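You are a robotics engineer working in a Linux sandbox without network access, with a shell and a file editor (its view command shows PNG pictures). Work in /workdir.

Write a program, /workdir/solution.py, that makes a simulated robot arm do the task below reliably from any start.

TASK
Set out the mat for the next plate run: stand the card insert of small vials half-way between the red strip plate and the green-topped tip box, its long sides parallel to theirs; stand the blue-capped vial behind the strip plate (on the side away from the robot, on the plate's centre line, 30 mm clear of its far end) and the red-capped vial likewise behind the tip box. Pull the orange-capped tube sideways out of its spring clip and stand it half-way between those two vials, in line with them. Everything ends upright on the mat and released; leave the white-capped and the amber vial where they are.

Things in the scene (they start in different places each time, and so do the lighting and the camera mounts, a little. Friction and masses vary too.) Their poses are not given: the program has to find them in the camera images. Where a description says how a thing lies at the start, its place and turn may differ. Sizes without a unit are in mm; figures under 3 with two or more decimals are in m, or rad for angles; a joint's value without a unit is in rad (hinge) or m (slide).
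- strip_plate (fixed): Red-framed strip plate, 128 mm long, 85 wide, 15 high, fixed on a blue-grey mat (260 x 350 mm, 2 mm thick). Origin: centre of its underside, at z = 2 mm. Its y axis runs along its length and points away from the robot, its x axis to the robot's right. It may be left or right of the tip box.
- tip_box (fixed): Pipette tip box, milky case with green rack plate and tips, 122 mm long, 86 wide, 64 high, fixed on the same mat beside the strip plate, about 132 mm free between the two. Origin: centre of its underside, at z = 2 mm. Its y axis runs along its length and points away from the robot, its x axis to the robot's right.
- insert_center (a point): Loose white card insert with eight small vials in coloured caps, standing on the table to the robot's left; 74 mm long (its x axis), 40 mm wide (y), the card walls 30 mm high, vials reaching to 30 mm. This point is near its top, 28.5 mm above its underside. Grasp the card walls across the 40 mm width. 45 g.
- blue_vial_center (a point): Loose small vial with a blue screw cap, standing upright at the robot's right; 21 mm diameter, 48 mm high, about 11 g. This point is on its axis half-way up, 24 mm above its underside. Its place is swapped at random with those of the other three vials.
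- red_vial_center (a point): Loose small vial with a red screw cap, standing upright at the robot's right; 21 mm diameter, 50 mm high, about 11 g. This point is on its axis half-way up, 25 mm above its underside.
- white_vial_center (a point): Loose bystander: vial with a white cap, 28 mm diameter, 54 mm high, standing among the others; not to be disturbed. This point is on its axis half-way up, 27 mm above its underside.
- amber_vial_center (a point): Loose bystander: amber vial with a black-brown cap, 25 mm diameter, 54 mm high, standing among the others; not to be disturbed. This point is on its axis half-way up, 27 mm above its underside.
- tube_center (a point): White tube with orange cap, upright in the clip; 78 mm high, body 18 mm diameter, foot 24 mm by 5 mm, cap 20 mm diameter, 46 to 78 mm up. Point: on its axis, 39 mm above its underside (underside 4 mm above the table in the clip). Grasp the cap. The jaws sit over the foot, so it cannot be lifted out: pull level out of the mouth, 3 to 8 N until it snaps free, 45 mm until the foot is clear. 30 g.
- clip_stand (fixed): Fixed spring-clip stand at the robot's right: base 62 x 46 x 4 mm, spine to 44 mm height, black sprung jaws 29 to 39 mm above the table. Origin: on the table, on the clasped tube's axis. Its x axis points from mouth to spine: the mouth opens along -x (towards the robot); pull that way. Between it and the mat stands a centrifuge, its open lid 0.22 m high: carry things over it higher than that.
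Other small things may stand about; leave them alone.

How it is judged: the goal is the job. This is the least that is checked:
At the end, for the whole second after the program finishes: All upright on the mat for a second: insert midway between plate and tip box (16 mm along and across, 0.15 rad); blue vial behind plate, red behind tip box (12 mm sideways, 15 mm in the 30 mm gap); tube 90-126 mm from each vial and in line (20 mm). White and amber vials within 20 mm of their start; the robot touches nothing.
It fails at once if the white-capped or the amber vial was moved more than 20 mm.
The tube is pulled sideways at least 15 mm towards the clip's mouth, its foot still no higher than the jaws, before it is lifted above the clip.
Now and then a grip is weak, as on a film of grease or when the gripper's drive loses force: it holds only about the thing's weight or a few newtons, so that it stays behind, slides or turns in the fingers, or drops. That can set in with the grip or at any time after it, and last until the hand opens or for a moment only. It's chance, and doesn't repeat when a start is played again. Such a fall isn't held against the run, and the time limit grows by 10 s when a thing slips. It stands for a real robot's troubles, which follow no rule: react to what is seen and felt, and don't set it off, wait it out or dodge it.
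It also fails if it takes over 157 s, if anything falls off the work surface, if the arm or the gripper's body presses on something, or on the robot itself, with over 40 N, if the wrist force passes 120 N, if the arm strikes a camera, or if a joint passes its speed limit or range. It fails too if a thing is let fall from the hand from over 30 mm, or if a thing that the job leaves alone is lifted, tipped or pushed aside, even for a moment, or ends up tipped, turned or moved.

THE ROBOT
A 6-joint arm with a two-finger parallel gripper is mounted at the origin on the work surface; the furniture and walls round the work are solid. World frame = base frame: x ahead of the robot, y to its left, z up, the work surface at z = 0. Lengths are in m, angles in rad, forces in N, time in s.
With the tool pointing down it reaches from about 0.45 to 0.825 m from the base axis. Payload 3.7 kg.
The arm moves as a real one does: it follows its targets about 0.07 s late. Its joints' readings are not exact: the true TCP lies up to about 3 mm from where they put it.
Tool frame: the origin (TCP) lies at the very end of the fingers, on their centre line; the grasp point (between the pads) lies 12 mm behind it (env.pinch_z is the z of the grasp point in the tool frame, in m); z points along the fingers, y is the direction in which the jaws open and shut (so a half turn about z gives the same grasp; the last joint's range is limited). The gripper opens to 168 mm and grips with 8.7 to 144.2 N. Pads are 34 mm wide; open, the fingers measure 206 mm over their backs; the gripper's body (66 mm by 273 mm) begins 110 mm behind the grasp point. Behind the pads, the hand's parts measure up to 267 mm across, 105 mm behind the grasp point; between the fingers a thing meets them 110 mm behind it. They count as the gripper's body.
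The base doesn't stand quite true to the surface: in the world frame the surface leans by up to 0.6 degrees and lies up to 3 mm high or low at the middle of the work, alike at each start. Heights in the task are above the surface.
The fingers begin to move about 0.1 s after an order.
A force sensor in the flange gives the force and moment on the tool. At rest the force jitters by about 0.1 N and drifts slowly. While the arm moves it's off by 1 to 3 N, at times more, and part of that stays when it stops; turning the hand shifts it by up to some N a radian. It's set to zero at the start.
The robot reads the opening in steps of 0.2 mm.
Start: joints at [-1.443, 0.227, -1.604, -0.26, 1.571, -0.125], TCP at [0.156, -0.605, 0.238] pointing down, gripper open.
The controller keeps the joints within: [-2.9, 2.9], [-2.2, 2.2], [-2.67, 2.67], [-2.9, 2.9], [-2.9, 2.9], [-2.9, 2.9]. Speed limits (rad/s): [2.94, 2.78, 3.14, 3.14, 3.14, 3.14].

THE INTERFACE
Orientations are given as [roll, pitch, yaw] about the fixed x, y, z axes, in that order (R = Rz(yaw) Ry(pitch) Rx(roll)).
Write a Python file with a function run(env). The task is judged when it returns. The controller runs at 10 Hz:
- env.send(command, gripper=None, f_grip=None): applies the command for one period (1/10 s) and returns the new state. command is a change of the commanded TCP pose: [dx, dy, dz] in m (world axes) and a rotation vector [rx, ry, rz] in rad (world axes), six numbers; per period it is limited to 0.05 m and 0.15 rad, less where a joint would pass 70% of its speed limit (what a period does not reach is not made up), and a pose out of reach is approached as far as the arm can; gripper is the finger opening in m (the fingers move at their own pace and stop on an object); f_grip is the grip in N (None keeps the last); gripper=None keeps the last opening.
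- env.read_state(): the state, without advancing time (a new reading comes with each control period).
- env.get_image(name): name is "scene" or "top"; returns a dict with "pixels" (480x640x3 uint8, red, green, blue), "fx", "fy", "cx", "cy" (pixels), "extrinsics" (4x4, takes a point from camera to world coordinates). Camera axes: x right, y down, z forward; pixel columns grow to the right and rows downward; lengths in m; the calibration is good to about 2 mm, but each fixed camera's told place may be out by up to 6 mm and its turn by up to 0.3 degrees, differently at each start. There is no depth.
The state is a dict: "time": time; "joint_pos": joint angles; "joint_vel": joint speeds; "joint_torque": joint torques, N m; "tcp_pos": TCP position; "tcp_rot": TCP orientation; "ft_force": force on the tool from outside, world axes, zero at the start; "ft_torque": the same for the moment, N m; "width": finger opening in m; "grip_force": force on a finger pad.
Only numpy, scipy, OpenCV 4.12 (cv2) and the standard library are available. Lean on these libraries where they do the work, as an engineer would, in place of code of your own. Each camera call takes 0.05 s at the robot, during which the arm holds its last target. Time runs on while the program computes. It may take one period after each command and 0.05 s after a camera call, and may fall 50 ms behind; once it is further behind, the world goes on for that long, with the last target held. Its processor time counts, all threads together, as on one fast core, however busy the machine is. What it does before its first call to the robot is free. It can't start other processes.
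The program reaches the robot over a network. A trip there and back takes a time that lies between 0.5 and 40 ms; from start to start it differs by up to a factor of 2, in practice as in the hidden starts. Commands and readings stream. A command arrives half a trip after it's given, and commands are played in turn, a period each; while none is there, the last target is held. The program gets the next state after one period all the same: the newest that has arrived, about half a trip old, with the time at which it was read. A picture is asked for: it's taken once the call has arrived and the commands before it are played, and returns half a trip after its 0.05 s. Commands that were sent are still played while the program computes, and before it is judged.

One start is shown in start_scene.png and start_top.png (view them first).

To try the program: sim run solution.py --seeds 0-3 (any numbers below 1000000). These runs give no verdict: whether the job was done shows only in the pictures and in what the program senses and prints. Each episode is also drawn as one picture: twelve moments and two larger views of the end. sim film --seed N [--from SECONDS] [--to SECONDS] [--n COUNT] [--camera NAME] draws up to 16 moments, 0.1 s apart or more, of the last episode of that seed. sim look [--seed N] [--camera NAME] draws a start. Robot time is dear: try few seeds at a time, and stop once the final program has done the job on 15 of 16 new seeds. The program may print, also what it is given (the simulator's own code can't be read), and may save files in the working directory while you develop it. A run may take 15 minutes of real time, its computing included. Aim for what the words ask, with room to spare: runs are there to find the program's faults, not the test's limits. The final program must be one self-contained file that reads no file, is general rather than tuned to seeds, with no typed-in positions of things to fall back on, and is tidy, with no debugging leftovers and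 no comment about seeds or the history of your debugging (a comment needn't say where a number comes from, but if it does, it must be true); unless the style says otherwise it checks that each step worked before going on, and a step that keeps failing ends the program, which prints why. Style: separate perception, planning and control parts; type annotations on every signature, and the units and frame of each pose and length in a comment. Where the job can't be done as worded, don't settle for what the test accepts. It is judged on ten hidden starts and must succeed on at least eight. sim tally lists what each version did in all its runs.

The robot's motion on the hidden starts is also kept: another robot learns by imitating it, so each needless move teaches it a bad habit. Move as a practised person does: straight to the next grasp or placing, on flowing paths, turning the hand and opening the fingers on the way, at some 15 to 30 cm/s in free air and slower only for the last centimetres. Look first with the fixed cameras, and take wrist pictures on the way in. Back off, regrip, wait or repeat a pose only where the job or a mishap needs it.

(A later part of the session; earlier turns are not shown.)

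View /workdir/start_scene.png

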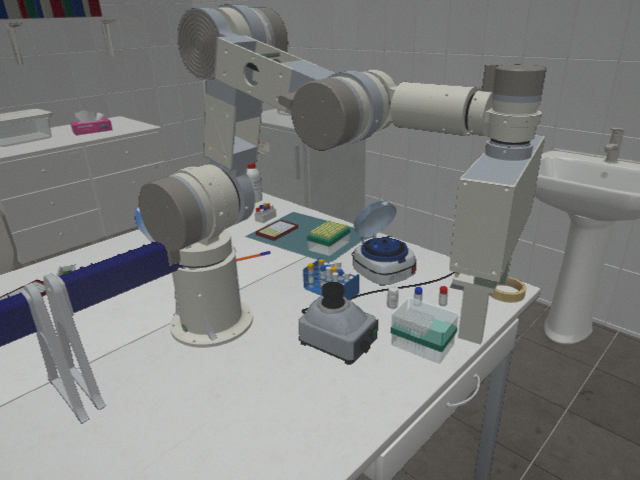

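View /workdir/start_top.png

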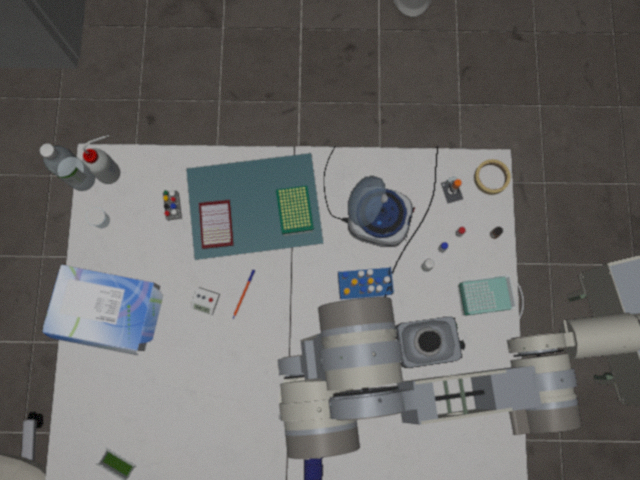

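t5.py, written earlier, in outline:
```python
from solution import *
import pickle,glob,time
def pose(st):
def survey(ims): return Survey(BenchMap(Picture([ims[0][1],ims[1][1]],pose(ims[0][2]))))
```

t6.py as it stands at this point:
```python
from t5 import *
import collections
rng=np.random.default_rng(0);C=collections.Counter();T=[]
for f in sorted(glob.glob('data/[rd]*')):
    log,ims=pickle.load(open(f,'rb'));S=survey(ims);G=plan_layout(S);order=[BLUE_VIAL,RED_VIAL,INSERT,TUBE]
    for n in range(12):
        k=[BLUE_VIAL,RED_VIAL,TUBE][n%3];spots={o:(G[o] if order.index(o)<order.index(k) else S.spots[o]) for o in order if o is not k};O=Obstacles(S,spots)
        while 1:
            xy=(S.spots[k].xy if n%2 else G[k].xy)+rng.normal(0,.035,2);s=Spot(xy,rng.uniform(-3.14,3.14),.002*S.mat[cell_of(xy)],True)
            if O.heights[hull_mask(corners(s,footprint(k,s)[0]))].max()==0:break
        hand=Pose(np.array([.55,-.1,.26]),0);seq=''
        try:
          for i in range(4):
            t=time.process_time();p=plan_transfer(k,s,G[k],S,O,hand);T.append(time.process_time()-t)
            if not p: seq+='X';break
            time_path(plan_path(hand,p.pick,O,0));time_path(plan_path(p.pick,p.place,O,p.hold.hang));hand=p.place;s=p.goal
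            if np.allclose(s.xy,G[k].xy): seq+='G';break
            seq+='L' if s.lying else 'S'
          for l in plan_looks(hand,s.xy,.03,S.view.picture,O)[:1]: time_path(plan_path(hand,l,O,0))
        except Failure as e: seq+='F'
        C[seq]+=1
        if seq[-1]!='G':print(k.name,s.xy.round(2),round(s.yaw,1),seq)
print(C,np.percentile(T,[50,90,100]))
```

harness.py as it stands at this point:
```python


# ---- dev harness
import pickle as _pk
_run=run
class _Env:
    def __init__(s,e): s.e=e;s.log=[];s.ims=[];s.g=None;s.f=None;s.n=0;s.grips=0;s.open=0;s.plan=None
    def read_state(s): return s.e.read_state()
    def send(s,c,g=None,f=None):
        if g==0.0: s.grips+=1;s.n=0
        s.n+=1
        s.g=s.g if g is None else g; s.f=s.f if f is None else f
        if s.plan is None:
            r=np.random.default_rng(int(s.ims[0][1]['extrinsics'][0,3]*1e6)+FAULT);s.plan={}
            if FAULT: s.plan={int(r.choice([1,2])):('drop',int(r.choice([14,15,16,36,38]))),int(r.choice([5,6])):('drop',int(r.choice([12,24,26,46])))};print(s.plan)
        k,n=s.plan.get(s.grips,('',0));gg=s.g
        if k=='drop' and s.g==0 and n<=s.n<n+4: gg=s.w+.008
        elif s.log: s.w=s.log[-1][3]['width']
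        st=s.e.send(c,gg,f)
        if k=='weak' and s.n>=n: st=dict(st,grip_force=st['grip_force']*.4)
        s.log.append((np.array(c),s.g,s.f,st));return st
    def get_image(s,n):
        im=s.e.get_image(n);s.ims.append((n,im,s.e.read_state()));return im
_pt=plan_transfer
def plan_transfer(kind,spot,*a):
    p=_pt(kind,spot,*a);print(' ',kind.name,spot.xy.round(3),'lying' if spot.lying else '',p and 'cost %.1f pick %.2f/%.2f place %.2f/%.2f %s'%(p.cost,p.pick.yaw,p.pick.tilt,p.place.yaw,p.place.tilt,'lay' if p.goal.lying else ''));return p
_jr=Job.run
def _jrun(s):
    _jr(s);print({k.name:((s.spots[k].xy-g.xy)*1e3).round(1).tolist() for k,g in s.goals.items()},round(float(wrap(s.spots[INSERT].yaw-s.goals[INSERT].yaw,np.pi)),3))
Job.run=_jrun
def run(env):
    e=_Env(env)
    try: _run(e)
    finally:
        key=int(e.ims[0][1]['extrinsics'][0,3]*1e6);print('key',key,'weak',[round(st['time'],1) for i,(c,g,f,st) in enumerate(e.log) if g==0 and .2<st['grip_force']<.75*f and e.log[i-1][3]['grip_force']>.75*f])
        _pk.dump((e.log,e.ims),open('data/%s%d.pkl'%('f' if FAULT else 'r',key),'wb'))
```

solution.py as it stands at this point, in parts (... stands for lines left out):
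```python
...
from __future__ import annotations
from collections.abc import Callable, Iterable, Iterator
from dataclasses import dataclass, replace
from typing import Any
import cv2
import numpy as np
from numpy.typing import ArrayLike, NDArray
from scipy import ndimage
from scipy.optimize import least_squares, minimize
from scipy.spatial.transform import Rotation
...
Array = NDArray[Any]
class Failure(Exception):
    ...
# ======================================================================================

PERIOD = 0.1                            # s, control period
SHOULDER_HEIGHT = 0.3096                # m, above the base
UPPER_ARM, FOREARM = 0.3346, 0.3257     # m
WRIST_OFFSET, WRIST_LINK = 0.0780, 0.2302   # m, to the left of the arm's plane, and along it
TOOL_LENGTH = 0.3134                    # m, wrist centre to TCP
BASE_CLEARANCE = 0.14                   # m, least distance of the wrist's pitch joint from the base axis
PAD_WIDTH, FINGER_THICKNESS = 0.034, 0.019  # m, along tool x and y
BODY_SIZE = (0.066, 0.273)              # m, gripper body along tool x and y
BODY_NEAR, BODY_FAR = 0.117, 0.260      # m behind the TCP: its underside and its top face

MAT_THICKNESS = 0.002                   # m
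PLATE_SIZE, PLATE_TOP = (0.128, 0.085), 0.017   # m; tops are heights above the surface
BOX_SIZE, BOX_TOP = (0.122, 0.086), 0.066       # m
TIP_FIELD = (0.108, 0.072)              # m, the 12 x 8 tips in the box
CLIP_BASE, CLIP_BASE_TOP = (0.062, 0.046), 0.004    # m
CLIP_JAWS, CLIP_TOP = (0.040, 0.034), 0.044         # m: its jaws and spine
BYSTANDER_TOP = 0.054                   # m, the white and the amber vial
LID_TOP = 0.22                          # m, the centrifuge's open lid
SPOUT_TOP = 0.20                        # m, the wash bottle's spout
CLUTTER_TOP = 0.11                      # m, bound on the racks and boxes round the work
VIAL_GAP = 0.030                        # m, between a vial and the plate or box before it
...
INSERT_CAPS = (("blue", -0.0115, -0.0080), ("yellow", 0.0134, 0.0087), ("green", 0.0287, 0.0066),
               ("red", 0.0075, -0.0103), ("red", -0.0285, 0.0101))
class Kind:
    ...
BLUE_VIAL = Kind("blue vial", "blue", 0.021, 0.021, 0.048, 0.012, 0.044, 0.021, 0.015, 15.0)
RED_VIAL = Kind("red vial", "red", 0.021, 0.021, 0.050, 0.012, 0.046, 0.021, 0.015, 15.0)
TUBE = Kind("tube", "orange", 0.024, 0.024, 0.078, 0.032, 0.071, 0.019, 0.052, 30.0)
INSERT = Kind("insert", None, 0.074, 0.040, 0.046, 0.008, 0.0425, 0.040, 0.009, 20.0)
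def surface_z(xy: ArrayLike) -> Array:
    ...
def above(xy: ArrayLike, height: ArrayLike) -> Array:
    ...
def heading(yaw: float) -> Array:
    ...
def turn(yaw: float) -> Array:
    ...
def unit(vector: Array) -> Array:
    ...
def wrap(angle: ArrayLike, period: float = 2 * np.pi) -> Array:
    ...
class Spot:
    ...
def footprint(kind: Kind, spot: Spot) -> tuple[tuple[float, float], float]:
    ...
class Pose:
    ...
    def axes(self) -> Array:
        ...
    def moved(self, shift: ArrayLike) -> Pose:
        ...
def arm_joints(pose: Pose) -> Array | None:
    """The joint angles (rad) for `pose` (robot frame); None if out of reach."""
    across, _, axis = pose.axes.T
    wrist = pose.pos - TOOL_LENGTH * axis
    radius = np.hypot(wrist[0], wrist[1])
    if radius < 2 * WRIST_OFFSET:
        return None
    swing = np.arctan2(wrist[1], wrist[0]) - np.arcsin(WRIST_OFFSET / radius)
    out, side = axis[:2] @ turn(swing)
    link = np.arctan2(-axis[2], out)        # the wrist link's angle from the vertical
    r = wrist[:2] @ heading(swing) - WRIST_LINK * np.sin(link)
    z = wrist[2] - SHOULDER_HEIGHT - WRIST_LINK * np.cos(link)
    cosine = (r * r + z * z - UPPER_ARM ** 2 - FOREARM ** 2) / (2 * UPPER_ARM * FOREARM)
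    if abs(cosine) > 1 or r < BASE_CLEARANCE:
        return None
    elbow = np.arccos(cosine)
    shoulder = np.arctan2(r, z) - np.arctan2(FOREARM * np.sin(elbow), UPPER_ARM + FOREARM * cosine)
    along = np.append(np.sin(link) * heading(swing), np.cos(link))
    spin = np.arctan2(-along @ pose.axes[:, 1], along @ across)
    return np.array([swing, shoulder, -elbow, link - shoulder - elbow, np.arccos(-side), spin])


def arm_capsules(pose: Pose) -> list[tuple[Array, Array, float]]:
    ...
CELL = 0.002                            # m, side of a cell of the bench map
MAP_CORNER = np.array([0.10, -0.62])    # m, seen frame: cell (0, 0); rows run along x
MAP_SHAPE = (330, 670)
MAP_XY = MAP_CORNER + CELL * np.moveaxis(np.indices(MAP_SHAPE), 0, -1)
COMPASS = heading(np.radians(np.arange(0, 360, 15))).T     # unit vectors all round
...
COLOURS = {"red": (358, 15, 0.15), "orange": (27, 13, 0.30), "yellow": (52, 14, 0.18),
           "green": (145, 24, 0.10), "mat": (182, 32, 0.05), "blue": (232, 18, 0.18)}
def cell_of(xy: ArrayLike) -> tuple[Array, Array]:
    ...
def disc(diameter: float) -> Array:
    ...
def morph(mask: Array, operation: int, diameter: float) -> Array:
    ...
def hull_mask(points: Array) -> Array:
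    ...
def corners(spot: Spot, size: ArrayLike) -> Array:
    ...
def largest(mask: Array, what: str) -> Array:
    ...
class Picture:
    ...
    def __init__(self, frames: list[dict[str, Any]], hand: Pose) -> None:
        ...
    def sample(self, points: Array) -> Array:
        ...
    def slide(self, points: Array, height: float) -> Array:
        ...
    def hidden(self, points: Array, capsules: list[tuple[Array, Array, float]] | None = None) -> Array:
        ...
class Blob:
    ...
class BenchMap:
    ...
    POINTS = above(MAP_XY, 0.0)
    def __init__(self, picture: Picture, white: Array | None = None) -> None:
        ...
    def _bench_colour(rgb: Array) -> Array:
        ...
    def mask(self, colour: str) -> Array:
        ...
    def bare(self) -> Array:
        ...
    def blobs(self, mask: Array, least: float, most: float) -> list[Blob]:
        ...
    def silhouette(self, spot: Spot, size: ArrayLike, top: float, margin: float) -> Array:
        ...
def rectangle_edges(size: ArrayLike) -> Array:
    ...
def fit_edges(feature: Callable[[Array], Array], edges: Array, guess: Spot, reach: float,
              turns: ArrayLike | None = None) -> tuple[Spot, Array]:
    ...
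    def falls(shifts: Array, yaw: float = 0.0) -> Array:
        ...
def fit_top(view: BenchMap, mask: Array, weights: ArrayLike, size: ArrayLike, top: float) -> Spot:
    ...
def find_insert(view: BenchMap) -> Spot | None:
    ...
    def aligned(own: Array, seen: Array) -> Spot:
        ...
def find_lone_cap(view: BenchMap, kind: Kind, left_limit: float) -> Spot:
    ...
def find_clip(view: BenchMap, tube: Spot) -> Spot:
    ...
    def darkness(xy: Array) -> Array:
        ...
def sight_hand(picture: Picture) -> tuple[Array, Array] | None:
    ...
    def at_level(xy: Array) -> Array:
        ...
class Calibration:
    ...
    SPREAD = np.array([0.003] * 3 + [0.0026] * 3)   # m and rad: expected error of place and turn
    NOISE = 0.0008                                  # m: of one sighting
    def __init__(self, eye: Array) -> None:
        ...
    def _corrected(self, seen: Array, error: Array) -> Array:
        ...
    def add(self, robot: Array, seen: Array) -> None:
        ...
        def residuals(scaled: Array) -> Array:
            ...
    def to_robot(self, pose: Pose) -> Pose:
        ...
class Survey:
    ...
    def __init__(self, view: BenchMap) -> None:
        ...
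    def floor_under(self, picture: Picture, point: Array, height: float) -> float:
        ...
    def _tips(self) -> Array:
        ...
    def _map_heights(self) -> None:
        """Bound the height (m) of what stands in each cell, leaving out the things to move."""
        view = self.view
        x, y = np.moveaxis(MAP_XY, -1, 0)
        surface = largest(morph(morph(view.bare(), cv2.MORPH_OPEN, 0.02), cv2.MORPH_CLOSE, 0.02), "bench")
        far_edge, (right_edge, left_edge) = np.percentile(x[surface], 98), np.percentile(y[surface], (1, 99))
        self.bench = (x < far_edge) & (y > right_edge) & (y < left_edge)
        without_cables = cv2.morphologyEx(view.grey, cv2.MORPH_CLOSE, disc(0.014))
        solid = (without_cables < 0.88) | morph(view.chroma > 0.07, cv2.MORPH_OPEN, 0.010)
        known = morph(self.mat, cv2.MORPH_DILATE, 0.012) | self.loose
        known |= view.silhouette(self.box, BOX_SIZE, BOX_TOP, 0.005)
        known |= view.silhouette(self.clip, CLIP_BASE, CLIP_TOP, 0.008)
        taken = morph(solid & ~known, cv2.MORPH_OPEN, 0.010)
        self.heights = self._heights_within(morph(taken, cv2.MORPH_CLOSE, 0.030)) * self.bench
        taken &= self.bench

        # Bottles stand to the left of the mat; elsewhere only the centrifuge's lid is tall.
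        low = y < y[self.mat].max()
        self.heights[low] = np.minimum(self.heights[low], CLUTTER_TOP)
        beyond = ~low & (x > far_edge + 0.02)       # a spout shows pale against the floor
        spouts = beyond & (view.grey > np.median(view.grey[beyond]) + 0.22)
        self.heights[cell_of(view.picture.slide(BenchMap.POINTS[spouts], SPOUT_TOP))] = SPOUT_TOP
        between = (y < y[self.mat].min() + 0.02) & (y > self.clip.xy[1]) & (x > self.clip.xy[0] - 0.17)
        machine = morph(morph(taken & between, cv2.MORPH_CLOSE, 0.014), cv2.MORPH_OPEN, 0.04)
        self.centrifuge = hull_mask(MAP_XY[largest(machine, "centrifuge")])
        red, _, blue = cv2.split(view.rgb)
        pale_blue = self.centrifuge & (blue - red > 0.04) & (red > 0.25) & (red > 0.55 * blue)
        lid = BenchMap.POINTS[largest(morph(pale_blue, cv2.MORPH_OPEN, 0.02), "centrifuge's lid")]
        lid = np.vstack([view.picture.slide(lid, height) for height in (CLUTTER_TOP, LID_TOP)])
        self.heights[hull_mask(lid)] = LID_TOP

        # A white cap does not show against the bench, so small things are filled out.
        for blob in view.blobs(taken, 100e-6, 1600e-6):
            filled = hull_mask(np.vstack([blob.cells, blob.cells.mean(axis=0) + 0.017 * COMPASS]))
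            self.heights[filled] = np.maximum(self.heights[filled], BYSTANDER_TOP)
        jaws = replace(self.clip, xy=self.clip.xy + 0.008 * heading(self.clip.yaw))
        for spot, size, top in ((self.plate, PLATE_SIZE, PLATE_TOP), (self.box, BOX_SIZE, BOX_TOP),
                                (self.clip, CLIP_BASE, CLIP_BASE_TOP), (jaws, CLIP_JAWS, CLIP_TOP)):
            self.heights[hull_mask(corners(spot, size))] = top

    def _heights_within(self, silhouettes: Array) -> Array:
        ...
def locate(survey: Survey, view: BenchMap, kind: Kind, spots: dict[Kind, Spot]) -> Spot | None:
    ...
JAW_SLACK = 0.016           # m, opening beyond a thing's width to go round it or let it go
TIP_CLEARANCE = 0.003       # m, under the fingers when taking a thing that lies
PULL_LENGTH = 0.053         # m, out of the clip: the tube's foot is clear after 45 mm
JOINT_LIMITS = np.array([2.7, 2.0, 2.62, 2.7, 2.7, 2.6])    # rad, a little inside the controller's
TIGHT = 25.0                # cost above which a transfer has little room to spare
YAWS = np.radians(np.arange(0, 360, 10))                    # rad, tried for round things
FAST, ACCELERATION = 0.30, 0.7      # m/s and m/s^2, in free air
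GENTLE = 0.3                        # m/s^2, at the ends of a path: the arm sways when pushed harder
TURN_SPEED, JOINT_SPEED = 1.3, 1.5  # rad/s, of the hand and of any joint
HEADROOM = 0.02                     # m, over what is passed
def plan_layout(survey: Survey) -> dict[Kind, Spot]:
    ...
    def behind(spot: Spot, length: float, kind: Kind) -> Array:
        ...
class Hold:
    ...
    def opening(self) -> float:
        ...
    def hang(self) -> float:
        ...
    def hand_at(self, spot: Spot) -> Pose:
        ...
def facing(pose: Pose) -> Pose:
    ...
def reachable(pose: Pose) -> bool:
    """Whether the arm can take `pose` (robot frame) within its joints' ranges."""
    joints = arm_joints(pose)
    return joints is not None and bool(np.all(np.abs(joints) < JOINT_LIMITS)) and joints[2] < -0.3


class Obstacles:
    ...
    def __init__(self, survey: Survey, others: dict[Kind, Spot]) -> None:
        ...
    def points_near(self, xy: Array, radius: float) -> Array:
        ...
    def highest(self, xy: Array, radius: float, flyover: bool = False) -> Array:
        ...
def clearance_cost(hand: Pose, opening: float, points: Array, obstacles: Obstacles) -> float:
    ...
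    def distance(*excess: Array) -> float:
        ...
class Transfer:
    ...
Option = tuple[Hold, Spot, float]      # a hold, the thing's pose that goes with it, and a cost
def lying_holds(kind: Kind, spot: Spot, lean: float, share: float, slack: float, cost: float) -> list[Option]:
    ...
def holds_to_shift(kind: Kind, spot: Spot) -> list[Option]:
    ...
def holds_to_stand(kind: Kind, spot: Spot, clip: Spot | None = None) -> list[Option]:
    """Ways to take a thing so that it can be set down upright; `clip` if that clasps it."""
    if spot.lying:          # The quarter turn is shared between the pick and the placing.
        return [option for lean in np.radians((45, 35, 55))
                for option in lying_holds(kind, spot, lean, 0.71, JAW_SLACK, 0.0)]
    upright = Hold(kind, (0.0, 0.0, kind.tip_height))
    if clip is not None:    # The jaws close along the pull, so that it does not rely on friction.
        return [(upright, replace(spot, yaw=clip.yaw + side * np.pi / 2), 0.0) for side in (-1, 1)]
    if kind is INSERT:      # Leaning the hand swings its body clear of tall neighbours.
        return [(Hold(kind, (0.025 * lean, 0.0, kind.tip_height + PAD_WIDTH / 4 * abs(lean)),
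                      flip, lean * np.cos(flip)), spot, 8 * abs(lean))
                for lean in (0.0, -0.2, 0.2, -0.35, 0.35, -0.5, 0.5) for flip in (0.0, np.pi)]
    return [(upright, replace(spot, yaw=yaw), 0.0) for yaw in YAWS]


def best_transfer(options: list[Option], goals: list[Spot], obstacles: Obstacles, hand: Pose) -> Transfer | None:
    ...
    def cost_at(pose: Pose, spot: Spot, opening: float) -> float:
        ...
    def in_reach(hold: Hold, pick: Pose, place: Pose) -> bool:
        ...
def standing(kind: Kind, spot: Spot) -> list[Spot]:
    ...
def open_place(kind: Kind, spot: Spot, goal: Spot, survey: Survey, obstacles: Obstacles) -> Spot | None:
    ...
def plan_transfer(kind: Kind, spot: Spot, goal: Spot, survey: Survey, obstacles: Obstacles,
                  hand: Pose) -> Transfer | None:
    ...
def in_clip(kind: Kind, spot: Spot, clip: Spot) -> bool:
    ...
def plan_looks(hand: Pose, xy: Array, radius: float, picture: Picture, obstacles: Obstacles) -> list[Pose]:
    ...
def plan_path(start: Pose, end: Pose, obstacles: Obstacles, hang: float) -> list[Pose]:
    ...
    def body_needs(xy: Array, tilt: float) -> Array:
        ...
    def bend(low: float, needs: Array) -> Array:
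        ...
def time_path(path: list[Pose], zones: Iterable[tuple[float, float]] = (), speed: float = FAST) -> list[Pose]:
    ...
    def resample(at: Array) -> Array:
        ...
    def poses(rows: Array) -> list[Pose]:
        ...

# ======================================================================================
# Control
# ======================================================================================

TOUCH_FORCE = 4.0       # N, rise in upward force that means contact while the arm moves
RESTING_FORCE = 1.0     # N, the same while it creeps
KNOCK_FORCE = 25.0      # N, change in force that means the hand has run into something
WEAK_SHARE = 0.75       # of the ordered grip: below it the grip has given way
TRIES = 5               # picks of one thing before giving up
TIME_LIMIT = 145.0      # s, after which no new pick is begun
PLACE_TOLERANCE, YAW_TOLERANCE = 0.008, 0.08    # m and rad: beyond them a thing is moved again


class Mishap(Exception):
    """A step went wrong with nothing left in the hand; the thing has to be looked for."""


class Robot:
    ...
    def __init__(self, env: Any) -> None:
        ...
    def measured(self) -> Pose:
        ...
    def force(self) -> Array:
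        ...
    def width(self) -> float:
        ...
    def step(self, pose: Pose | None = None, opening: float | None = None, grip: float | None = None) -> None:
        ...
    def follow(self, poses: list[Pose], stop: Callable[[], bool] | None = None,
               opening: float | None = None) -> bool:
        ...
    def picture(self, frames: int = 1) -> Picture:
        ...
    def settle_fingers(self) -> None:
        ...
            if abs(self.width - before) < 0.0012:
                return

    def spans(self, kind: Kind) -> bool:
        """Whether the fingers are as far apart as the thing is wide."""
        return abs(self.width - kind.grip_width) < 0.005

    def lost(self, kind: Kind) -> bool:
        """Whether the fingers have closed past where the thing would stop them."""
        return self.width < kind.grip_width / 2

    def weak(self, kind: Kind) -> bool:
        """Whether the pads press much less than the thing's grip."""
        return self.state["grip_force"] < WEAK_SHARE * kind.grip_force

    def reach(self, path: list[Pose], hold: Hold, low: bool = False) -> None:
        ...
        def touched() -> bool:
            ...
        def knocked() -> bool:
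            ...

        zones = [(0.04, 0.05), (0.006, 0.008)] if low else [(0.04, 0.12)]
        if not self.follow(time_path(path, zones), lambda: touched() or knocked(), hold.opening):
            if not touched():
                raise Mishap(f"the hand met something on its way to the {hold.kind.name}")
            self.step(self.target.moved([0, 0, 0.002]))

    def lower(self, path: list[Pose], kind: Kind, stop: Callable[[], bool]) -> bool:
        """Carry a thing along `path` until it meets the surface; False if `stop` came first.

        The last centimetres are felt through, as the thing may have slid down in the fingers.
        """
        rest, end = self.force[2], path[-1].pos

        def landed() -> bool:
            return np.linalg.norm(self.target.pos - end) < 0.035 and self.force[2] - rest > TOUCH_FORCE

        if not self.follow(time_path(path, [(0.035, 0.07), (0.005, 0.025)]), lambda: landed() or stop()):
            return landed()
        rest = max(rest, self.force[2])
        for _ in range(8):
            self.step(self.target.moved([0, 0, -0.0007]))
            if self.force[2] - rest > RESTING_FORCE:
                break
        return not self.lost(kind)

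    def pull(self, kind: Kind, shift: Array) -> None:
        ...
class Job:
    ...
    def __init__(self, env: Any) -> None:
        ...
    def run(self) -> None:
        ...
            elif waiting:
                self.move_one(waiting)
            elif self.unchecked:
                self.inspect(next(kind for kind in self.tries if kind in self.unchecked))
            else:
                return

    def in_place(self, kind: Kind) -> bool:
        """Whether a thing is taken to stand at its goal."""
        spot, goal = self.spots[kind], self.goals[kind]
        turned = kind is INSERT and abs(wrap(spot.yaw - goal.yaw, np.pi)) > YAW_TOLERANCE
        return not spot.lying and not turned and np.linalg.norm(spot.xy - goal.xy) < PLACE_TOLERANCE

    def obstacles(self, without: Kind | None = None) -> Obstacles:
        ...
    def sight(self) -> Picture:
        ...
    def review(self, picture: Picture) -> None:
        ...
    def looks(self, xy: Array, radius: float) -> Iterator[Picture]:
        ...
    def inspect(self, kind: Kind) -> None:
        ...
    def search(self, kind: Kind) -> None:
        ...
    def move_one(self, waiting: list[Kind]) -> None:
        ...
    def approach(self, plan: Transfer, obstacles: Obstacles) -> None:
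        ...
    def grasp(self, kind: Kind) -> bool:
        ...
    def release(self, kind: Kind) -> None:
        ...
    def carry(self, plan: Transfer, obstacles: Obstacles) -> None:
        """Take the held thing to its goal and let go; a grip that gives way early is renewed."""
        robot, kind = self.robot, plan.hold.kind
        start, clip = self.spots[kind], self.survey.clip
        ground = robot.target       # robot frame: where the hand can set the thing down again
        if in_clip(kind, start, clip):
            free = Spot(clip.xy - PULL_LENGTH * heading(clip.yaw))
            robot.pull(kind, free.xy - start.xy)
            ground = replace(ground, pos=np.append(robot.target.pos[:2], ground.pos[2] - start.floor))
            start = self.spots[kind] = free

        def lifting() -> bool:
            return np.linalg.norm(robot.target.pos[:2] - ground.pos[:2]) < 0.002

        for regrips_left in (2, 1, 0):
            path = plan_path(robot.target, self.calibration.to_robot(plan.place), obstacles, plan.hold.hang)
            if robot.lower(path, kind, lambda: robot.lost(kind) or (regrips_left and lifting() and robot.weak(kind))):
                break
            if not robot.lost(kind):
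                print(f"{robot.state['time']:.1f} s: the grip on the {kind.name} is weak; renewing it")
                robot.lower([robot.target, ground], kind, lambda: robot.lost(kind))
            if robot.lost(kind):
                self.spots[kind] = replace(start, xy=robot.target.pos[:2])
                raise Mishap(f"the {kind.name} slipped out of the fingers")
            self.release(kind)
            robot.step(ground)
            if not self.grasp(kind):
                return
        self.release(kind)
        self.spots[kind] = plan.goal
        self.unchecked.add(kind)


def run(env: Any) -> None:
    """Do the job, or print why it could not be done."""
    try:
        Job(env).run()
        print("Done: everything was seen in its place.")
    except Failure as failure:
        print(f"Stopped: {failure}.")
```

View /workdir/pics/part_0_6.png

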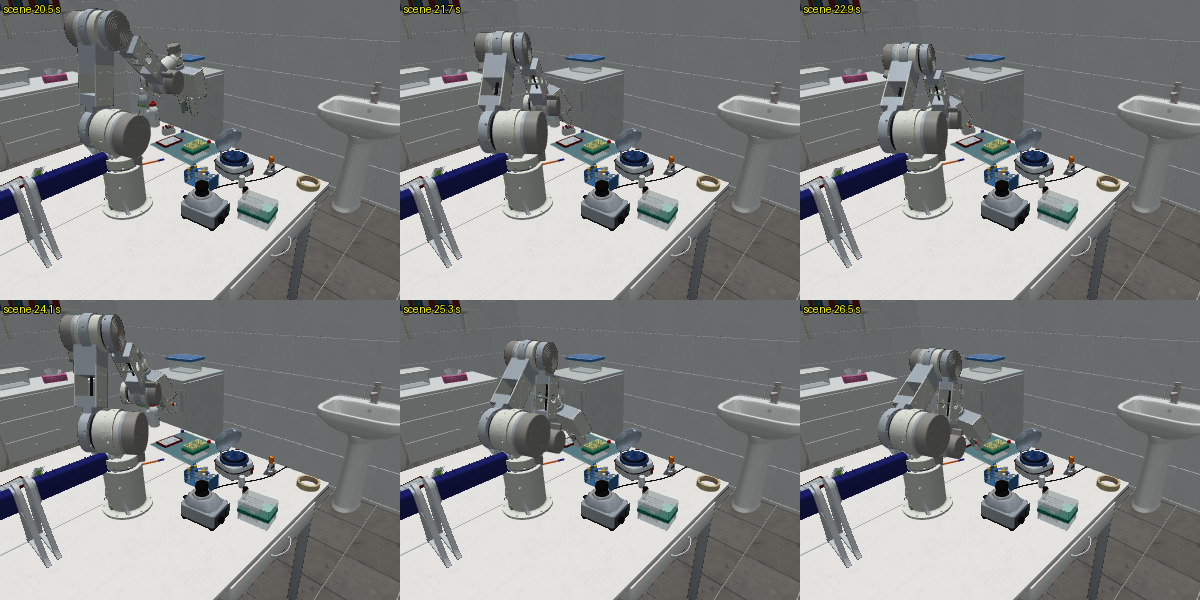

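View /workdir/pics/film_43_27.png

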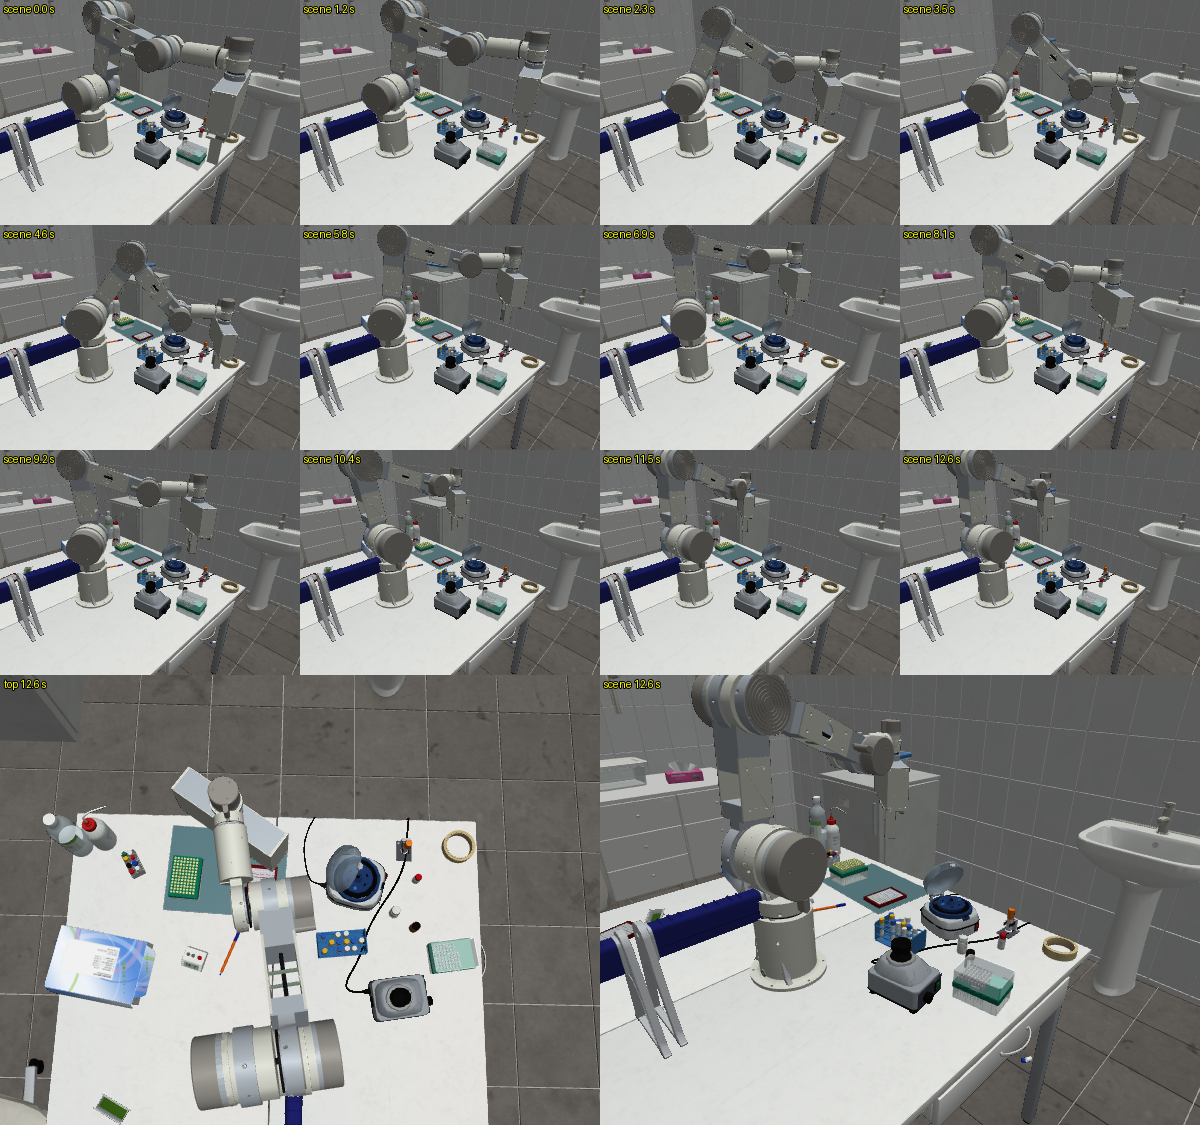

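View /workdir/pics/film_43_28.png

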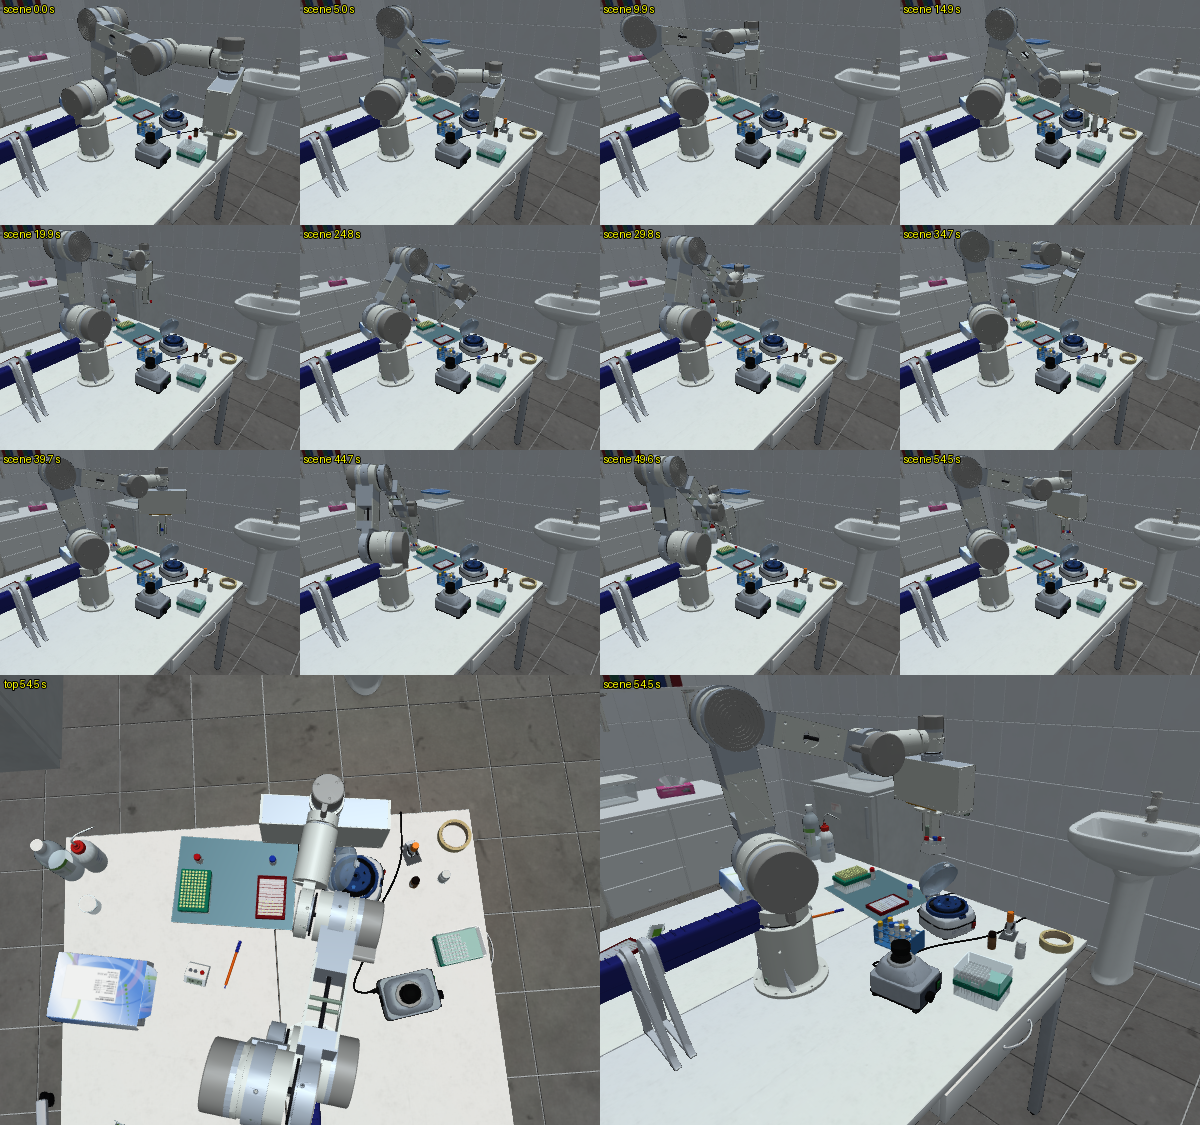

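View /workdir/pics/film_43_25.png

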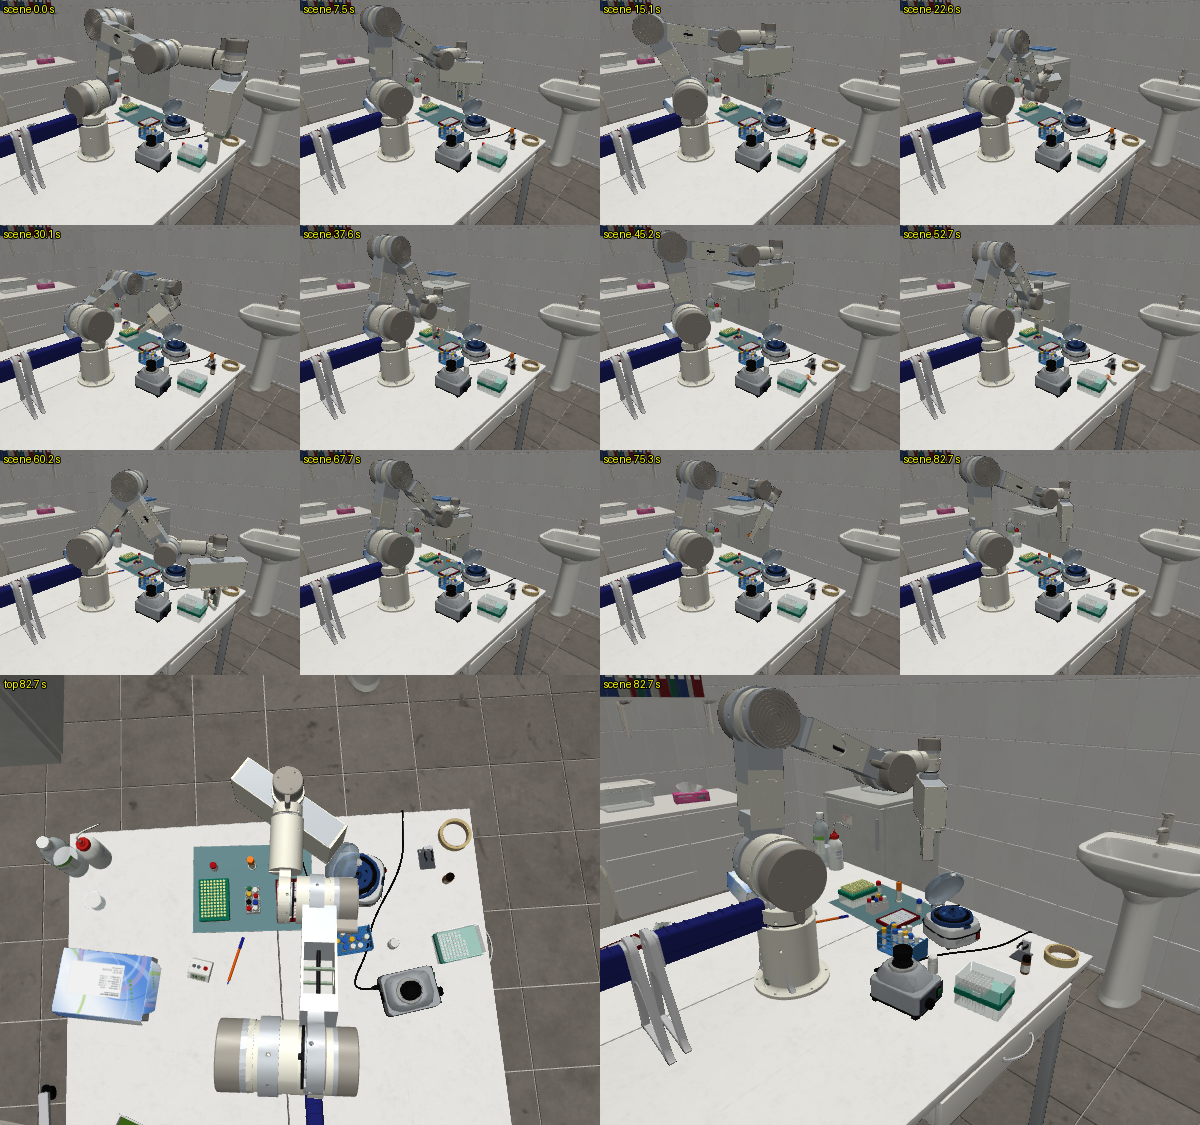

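```bash
cd /workdir; python3 - <<'E'
s=open('solution.py').read()
def rep(a,b):
    global s
    assert a in s,a
    s=s.replace(a,b)
rep("BASE_CLEARANCE = 0.14                   # m, least distance of the wrist's pitch joint from the base axis\n","")
rep(" or r < BASE_CLEARANCE:"," or r < 0:")
rep("YAWS = ","BASE_CLEARANCE = 0.175      # m, from the base axis to the wrist's pitch joint, when that is low\nYAWS = ")
rep('''within its joints' ranges."""
    joints = arm_joints(pose)
    return joints is not None and bool(np.all(np.abs(joints) < JOINT_LIMITS)) and joints[2] < -0.3
''','''within its ranges and clear of its base."""
    joints = arm_joints(pose)
    if joints is None or np.any(np.abs(joints) > JOINT_LIMITS) or joints[2] > -0.3:
        return False
    height, radius = UPPER_ARM * heading(joints[1]) + FOREARM * heading(joints[1] - joints[2])
    return height > 0 or radius > BASE_CLEARANCE
''')
rep('''    return [(upright, replace(spot, yaw=yaw), 0.0) for yaw in YAWS]
''','''    near = not reachable(upright.hand_at(spot))     # Close to the base, the hand leans outwards.
    return [(replace(upright, tilt=0.2 * near), replace(spot, yaw=yaw), 0.0) for yaw in YAWS]
''')
rep("        low = y < y[self.mat].max()\n","        low = (y < y[self.mat].max()) | (x < x[self.mat].mean() - 0.1)\n")
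rep("# Bottles stand to the left of the mat;","# Bottles stand at the back, left of the mat;")
rep('''    def lost(self, kind: Kind) -> bool:
        """Whether the fingers have closed past where the thing would stop them."""
        return self.width < kind.grip_width / 2
''','''    def empty(self) -> bool:
        """Whether the fingers have closed past where any part of a thing would stop them."""
        return self.width < 0.007
''')
rep("lambda: robot.lost(kind))","robot.empty)")
s=s.replace(".lost(kind)",".empty()")
rep('''def lower(self, path: list[Pose], kind: Kind, stop: Callable[[], bool]) -> bool:
        """Carry a thing along `path` until it meets the surface; False if `stop` came first.

        The last centimetres are felt through, as the thing may have slid down in the fingers.
''','''def lower(self, path: list[Pose], floor: float, stop: Callable[[], bool]) -> bool:
        """Carry a thing along `path` until it meets the surface; False if `stop` came first.

        The surface is `floor` (m) above the bench.  The last centimetres are felt through,
        as the thing may have slid down in the fingers.
''')
rep('''        for _ in range(8):
            self.step(self.target.moved([0, 0, -0.0007]))
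''','''        under_fingers = end[2] - PAD_WIDTH / 2 * abs(np.sin(self.target.tilt)) - surface_z(end) - floor
        for _ in range(int(min(0.005, under_fingers - 0.001) / CREEP)):
            self.step(self.target.moved([0, 0, -CREEP]))
''')
rep("KNOCK_FORCE = ","CREEP = 0.0007          # m per period, when feeling for the surface\nKNOCK_FORCE = ")
rep("robot.lower(path, kind, lambda: robot.empty() or (regrips_left and lifting() and robot.weak(kind))):","robot.lower(path, plan.goal.floor, lambda: robot.empty() or (may_regrip and weak_at_lift())):")
rep("for regrips_left in (2, 1, 0):","for may_regrip in (True, True, False):")
rep('''        def lifting() -> bool:
            return np.linalg.norm(robot.target.pos[:2] - ground.pos[:2]) < 0.002''','''        def weak_at_lift() -> bool:
            return robot.weak(kind) and np.linalg.norm(robot.target.pos[:2] - ground.pos[:2]) < 0.002''')
rep("robot.lower([robot.target, ground], kind,","robot.lower([robot.target, ground], start.floor,")
rep("PLACE_TOLERANCE, YAW_TOLERANCE = 0.008, 0.08","PLACE_TOLERANCE, YAW_TOLERANCE = 0.009, 0.08")
rep('''        Job(env).run()
        print("Done: everything was seen in its place.")
    except Failure as failure:
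        print(f"Stopped: {failure}.")
''','''        job = Job(env)
        job.run()
    except Failure as failure:
        print(f"Stopped: {failure}.")
    else:
        print("Done.  Seen upright, off its mark by:",
              ", ".join(f"{kind.name} {1000 * job.miss(kind):.0f} mm" for kind in job.goals))
''')
rep("    def in_place(",'''    def miss(self, kind: Kind) -> float:
        """How far (m) a thing is taken to be from its goal."""
        return float(np.linalg.norm(self.spots[kind].xy - self.goals[kind].xy))

    def in_place(''')
rep("not turned and np.linalg.norm(spot.xy - goal.xy) < PLACE","not turned and self.miss(kind) < PLACE")
open('solution.py','w').write(s)
E
cat > t7.py <<'E'
from t5 import *
import solution
for f in sorted(glob.glob('data/[rdf]*')):
    log,ims=pickle.load(open(f,'rb'));S=survey(ims);G=plan_layout(S);k=INSERT
    O=Obstacles(S,{o:G[o] for o in (BLUE_VIAL,RED_VIAL)});h=Pose(np.array([.55,.1,.02]),0.1)
    p=plan_transfer(k,S.spots[k],G[k],S,O,h)
    c=lambda q:round(clearance_cost(q,.056,O.points_near(q.pos[:2],.26),O),1)
    print(f,S.spots[k].xy.round(3),round(S.spots[k].yaw,2),'cost %.1f pick %.2f/%.2f place %.2f/%.2f'%(p.cost,p.pick.yaw,p.pick.tilt,p.place.yaw,p.place.tilt),c(p.pick),c(p.place),[c(hd.hand_at(sp)) for hd,sp,_ in holds_to_stand(k,S.spots[k])[::2]] if p.cost>5 else '')
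E
python3 t7.py; python3 t6.py | tail -1
```

```text
data/d77209.pkl [0.604 0.395] -0.03 cost 2.5 pick -0.03/-0.20 place 0.08/-0.20 0.7 0.0 
data/d80651.pkl [0.511 0.443] -0.19 cost 2.2 pick -0.19/-0.20 place 0.07/-0.20 0.1 0.0 
data/d82736.pkl [0.56  0.419] 0.18 cost 2.1 pick 0.18/-0.20 place -0.15/-0.20 0.2 0.0 
data/d94315.pkl [0.54  0.451] -0.29 cost 9.0 pick 2.85/0.50 place -0.10/0.50 0.1 0.0 [inf, inf, inf, 7.7, inf, 0.1, inf]
data/f105022.pkl [0.497 0.455] -0.36 cost 6.9 pick -0.36/-0.20 place -0.01/-0.20 4.6 0.0 [inf, 4.6, inf, 0.0, inf, 0.0, inf]
data/f105024.pkl [0.537 0.445] 0.28 cost 0.8 pick 0.28/0.00 place -0.07/0.00 0.4 0.0 
data/f105289.pkl [0.52  0.457] -0.23 cost 3.2 pick -0.23/-0.20 place -0.13/-0.20 1.2 0.0 
data/f107861.pkl [0.515 0.364] 0.01 cost 0.1 pick 0.01/0.00 place 0.04/0.00 0.0 0.0 
data/f111753.pkl [0.499 0.43 ] 0.43 cost 0.6 pick 0.43/0.00 place 0.02/0.00 0.0 0.0 
data/f77240.pkl [0.503 0.459] -0.25 cost 2.8 pick -0.25/-0.20 place -0.12/-0.20 0.8 0.0 
data/f83994.pkl [0.589 0.414] 0.06 cost 7.9 pick 0.06/-0.20 place 0.04/-0.20 6.2 0.0 [10.2, 6.2, inf, 1.6, inf, 0.0, inf]
data/f88110.pkl [0.553 0.424] 0.45 cost 0.7 pick 0.45/0.00 place -0.01/0.00 0.0 0.0 
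data/f89760.pkl [0.561 0.414] -0.25 cost 6.7 pick -0.25/0.50 place -0.13/0.50 2.3 0.0 [13.0, 13.0, 12.2, 8.1, 8.1, 1.5, 2.3]
data/f92000.pkl [0.528 0.494] 0.52 cost 0.8 pick 0.52/0.00 place -0.07/0.00 0.0 0.0 
data/r105201.pkl [0.513 0.408] 0.07 cost 0.1 pick 0.07/0.00 place 0.13/0.00 0.0 0.0 
data/r105409.pkl [0.507 0.487] 0.23 cost 0.4 pick 0.23/0.00 place -0.16/0.00 0.0 0.0 
data/r105940.pkl [0.512 0.456] 0.63 cost 1.0 pick 0.63/0.00 place -0.08/0.00 0.0 0.0 
data/r106639.pkl [0.499 0.384] 0.06 cost 0.1 pick 0.06/0.00 place 0.02/0.00 0.0 0.0 
data/r107098.pkl [0.533 0.45 ] 0.47 cost 0.8 pick 0.47/0.00 place -0.14/0.00 0.0 0.0 
data/r80375.pkl [0.542 0.441] -0.48 cost 18.9 pick -0.48/0.50 place -0.09/0.50 14.0 0.0 [inf, inf, inf, inf, inf, 12.9, 14.0]
data/r82736.pkl [0.56  0.419] 0.18 cost 2.1 pick 0.18/-0.20 place -0.15/-0.20 0.2 0.0 
data/r88274.pkl [0.575 0.418] -0.18 cost 11.3 pick -0.18/0.50 place -0.03/0.50 6.9 0.0 [inf, 16.8, inf, 11.5, inf, 5.6, 6.9]
data/r91371.pkl [0.563 0.421] 0.4 cost 0.7 pick 0.40/0.00 place -0.15/0.00 0.0 0.0 
data/r94315.pkl [0.54  0.451] -0.29 cost 9.0 pick 2.85/0.50 place -0.10/0.50 0.1 0.0 [inf, inf, inf, 7.7, inf, 0.1, inf]
Counter({'LG': 107, 'G': 45, 'X': 13, 'SG': 2, 'F': 1}) [0.08427648 0.14206203 0.25468007]
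```

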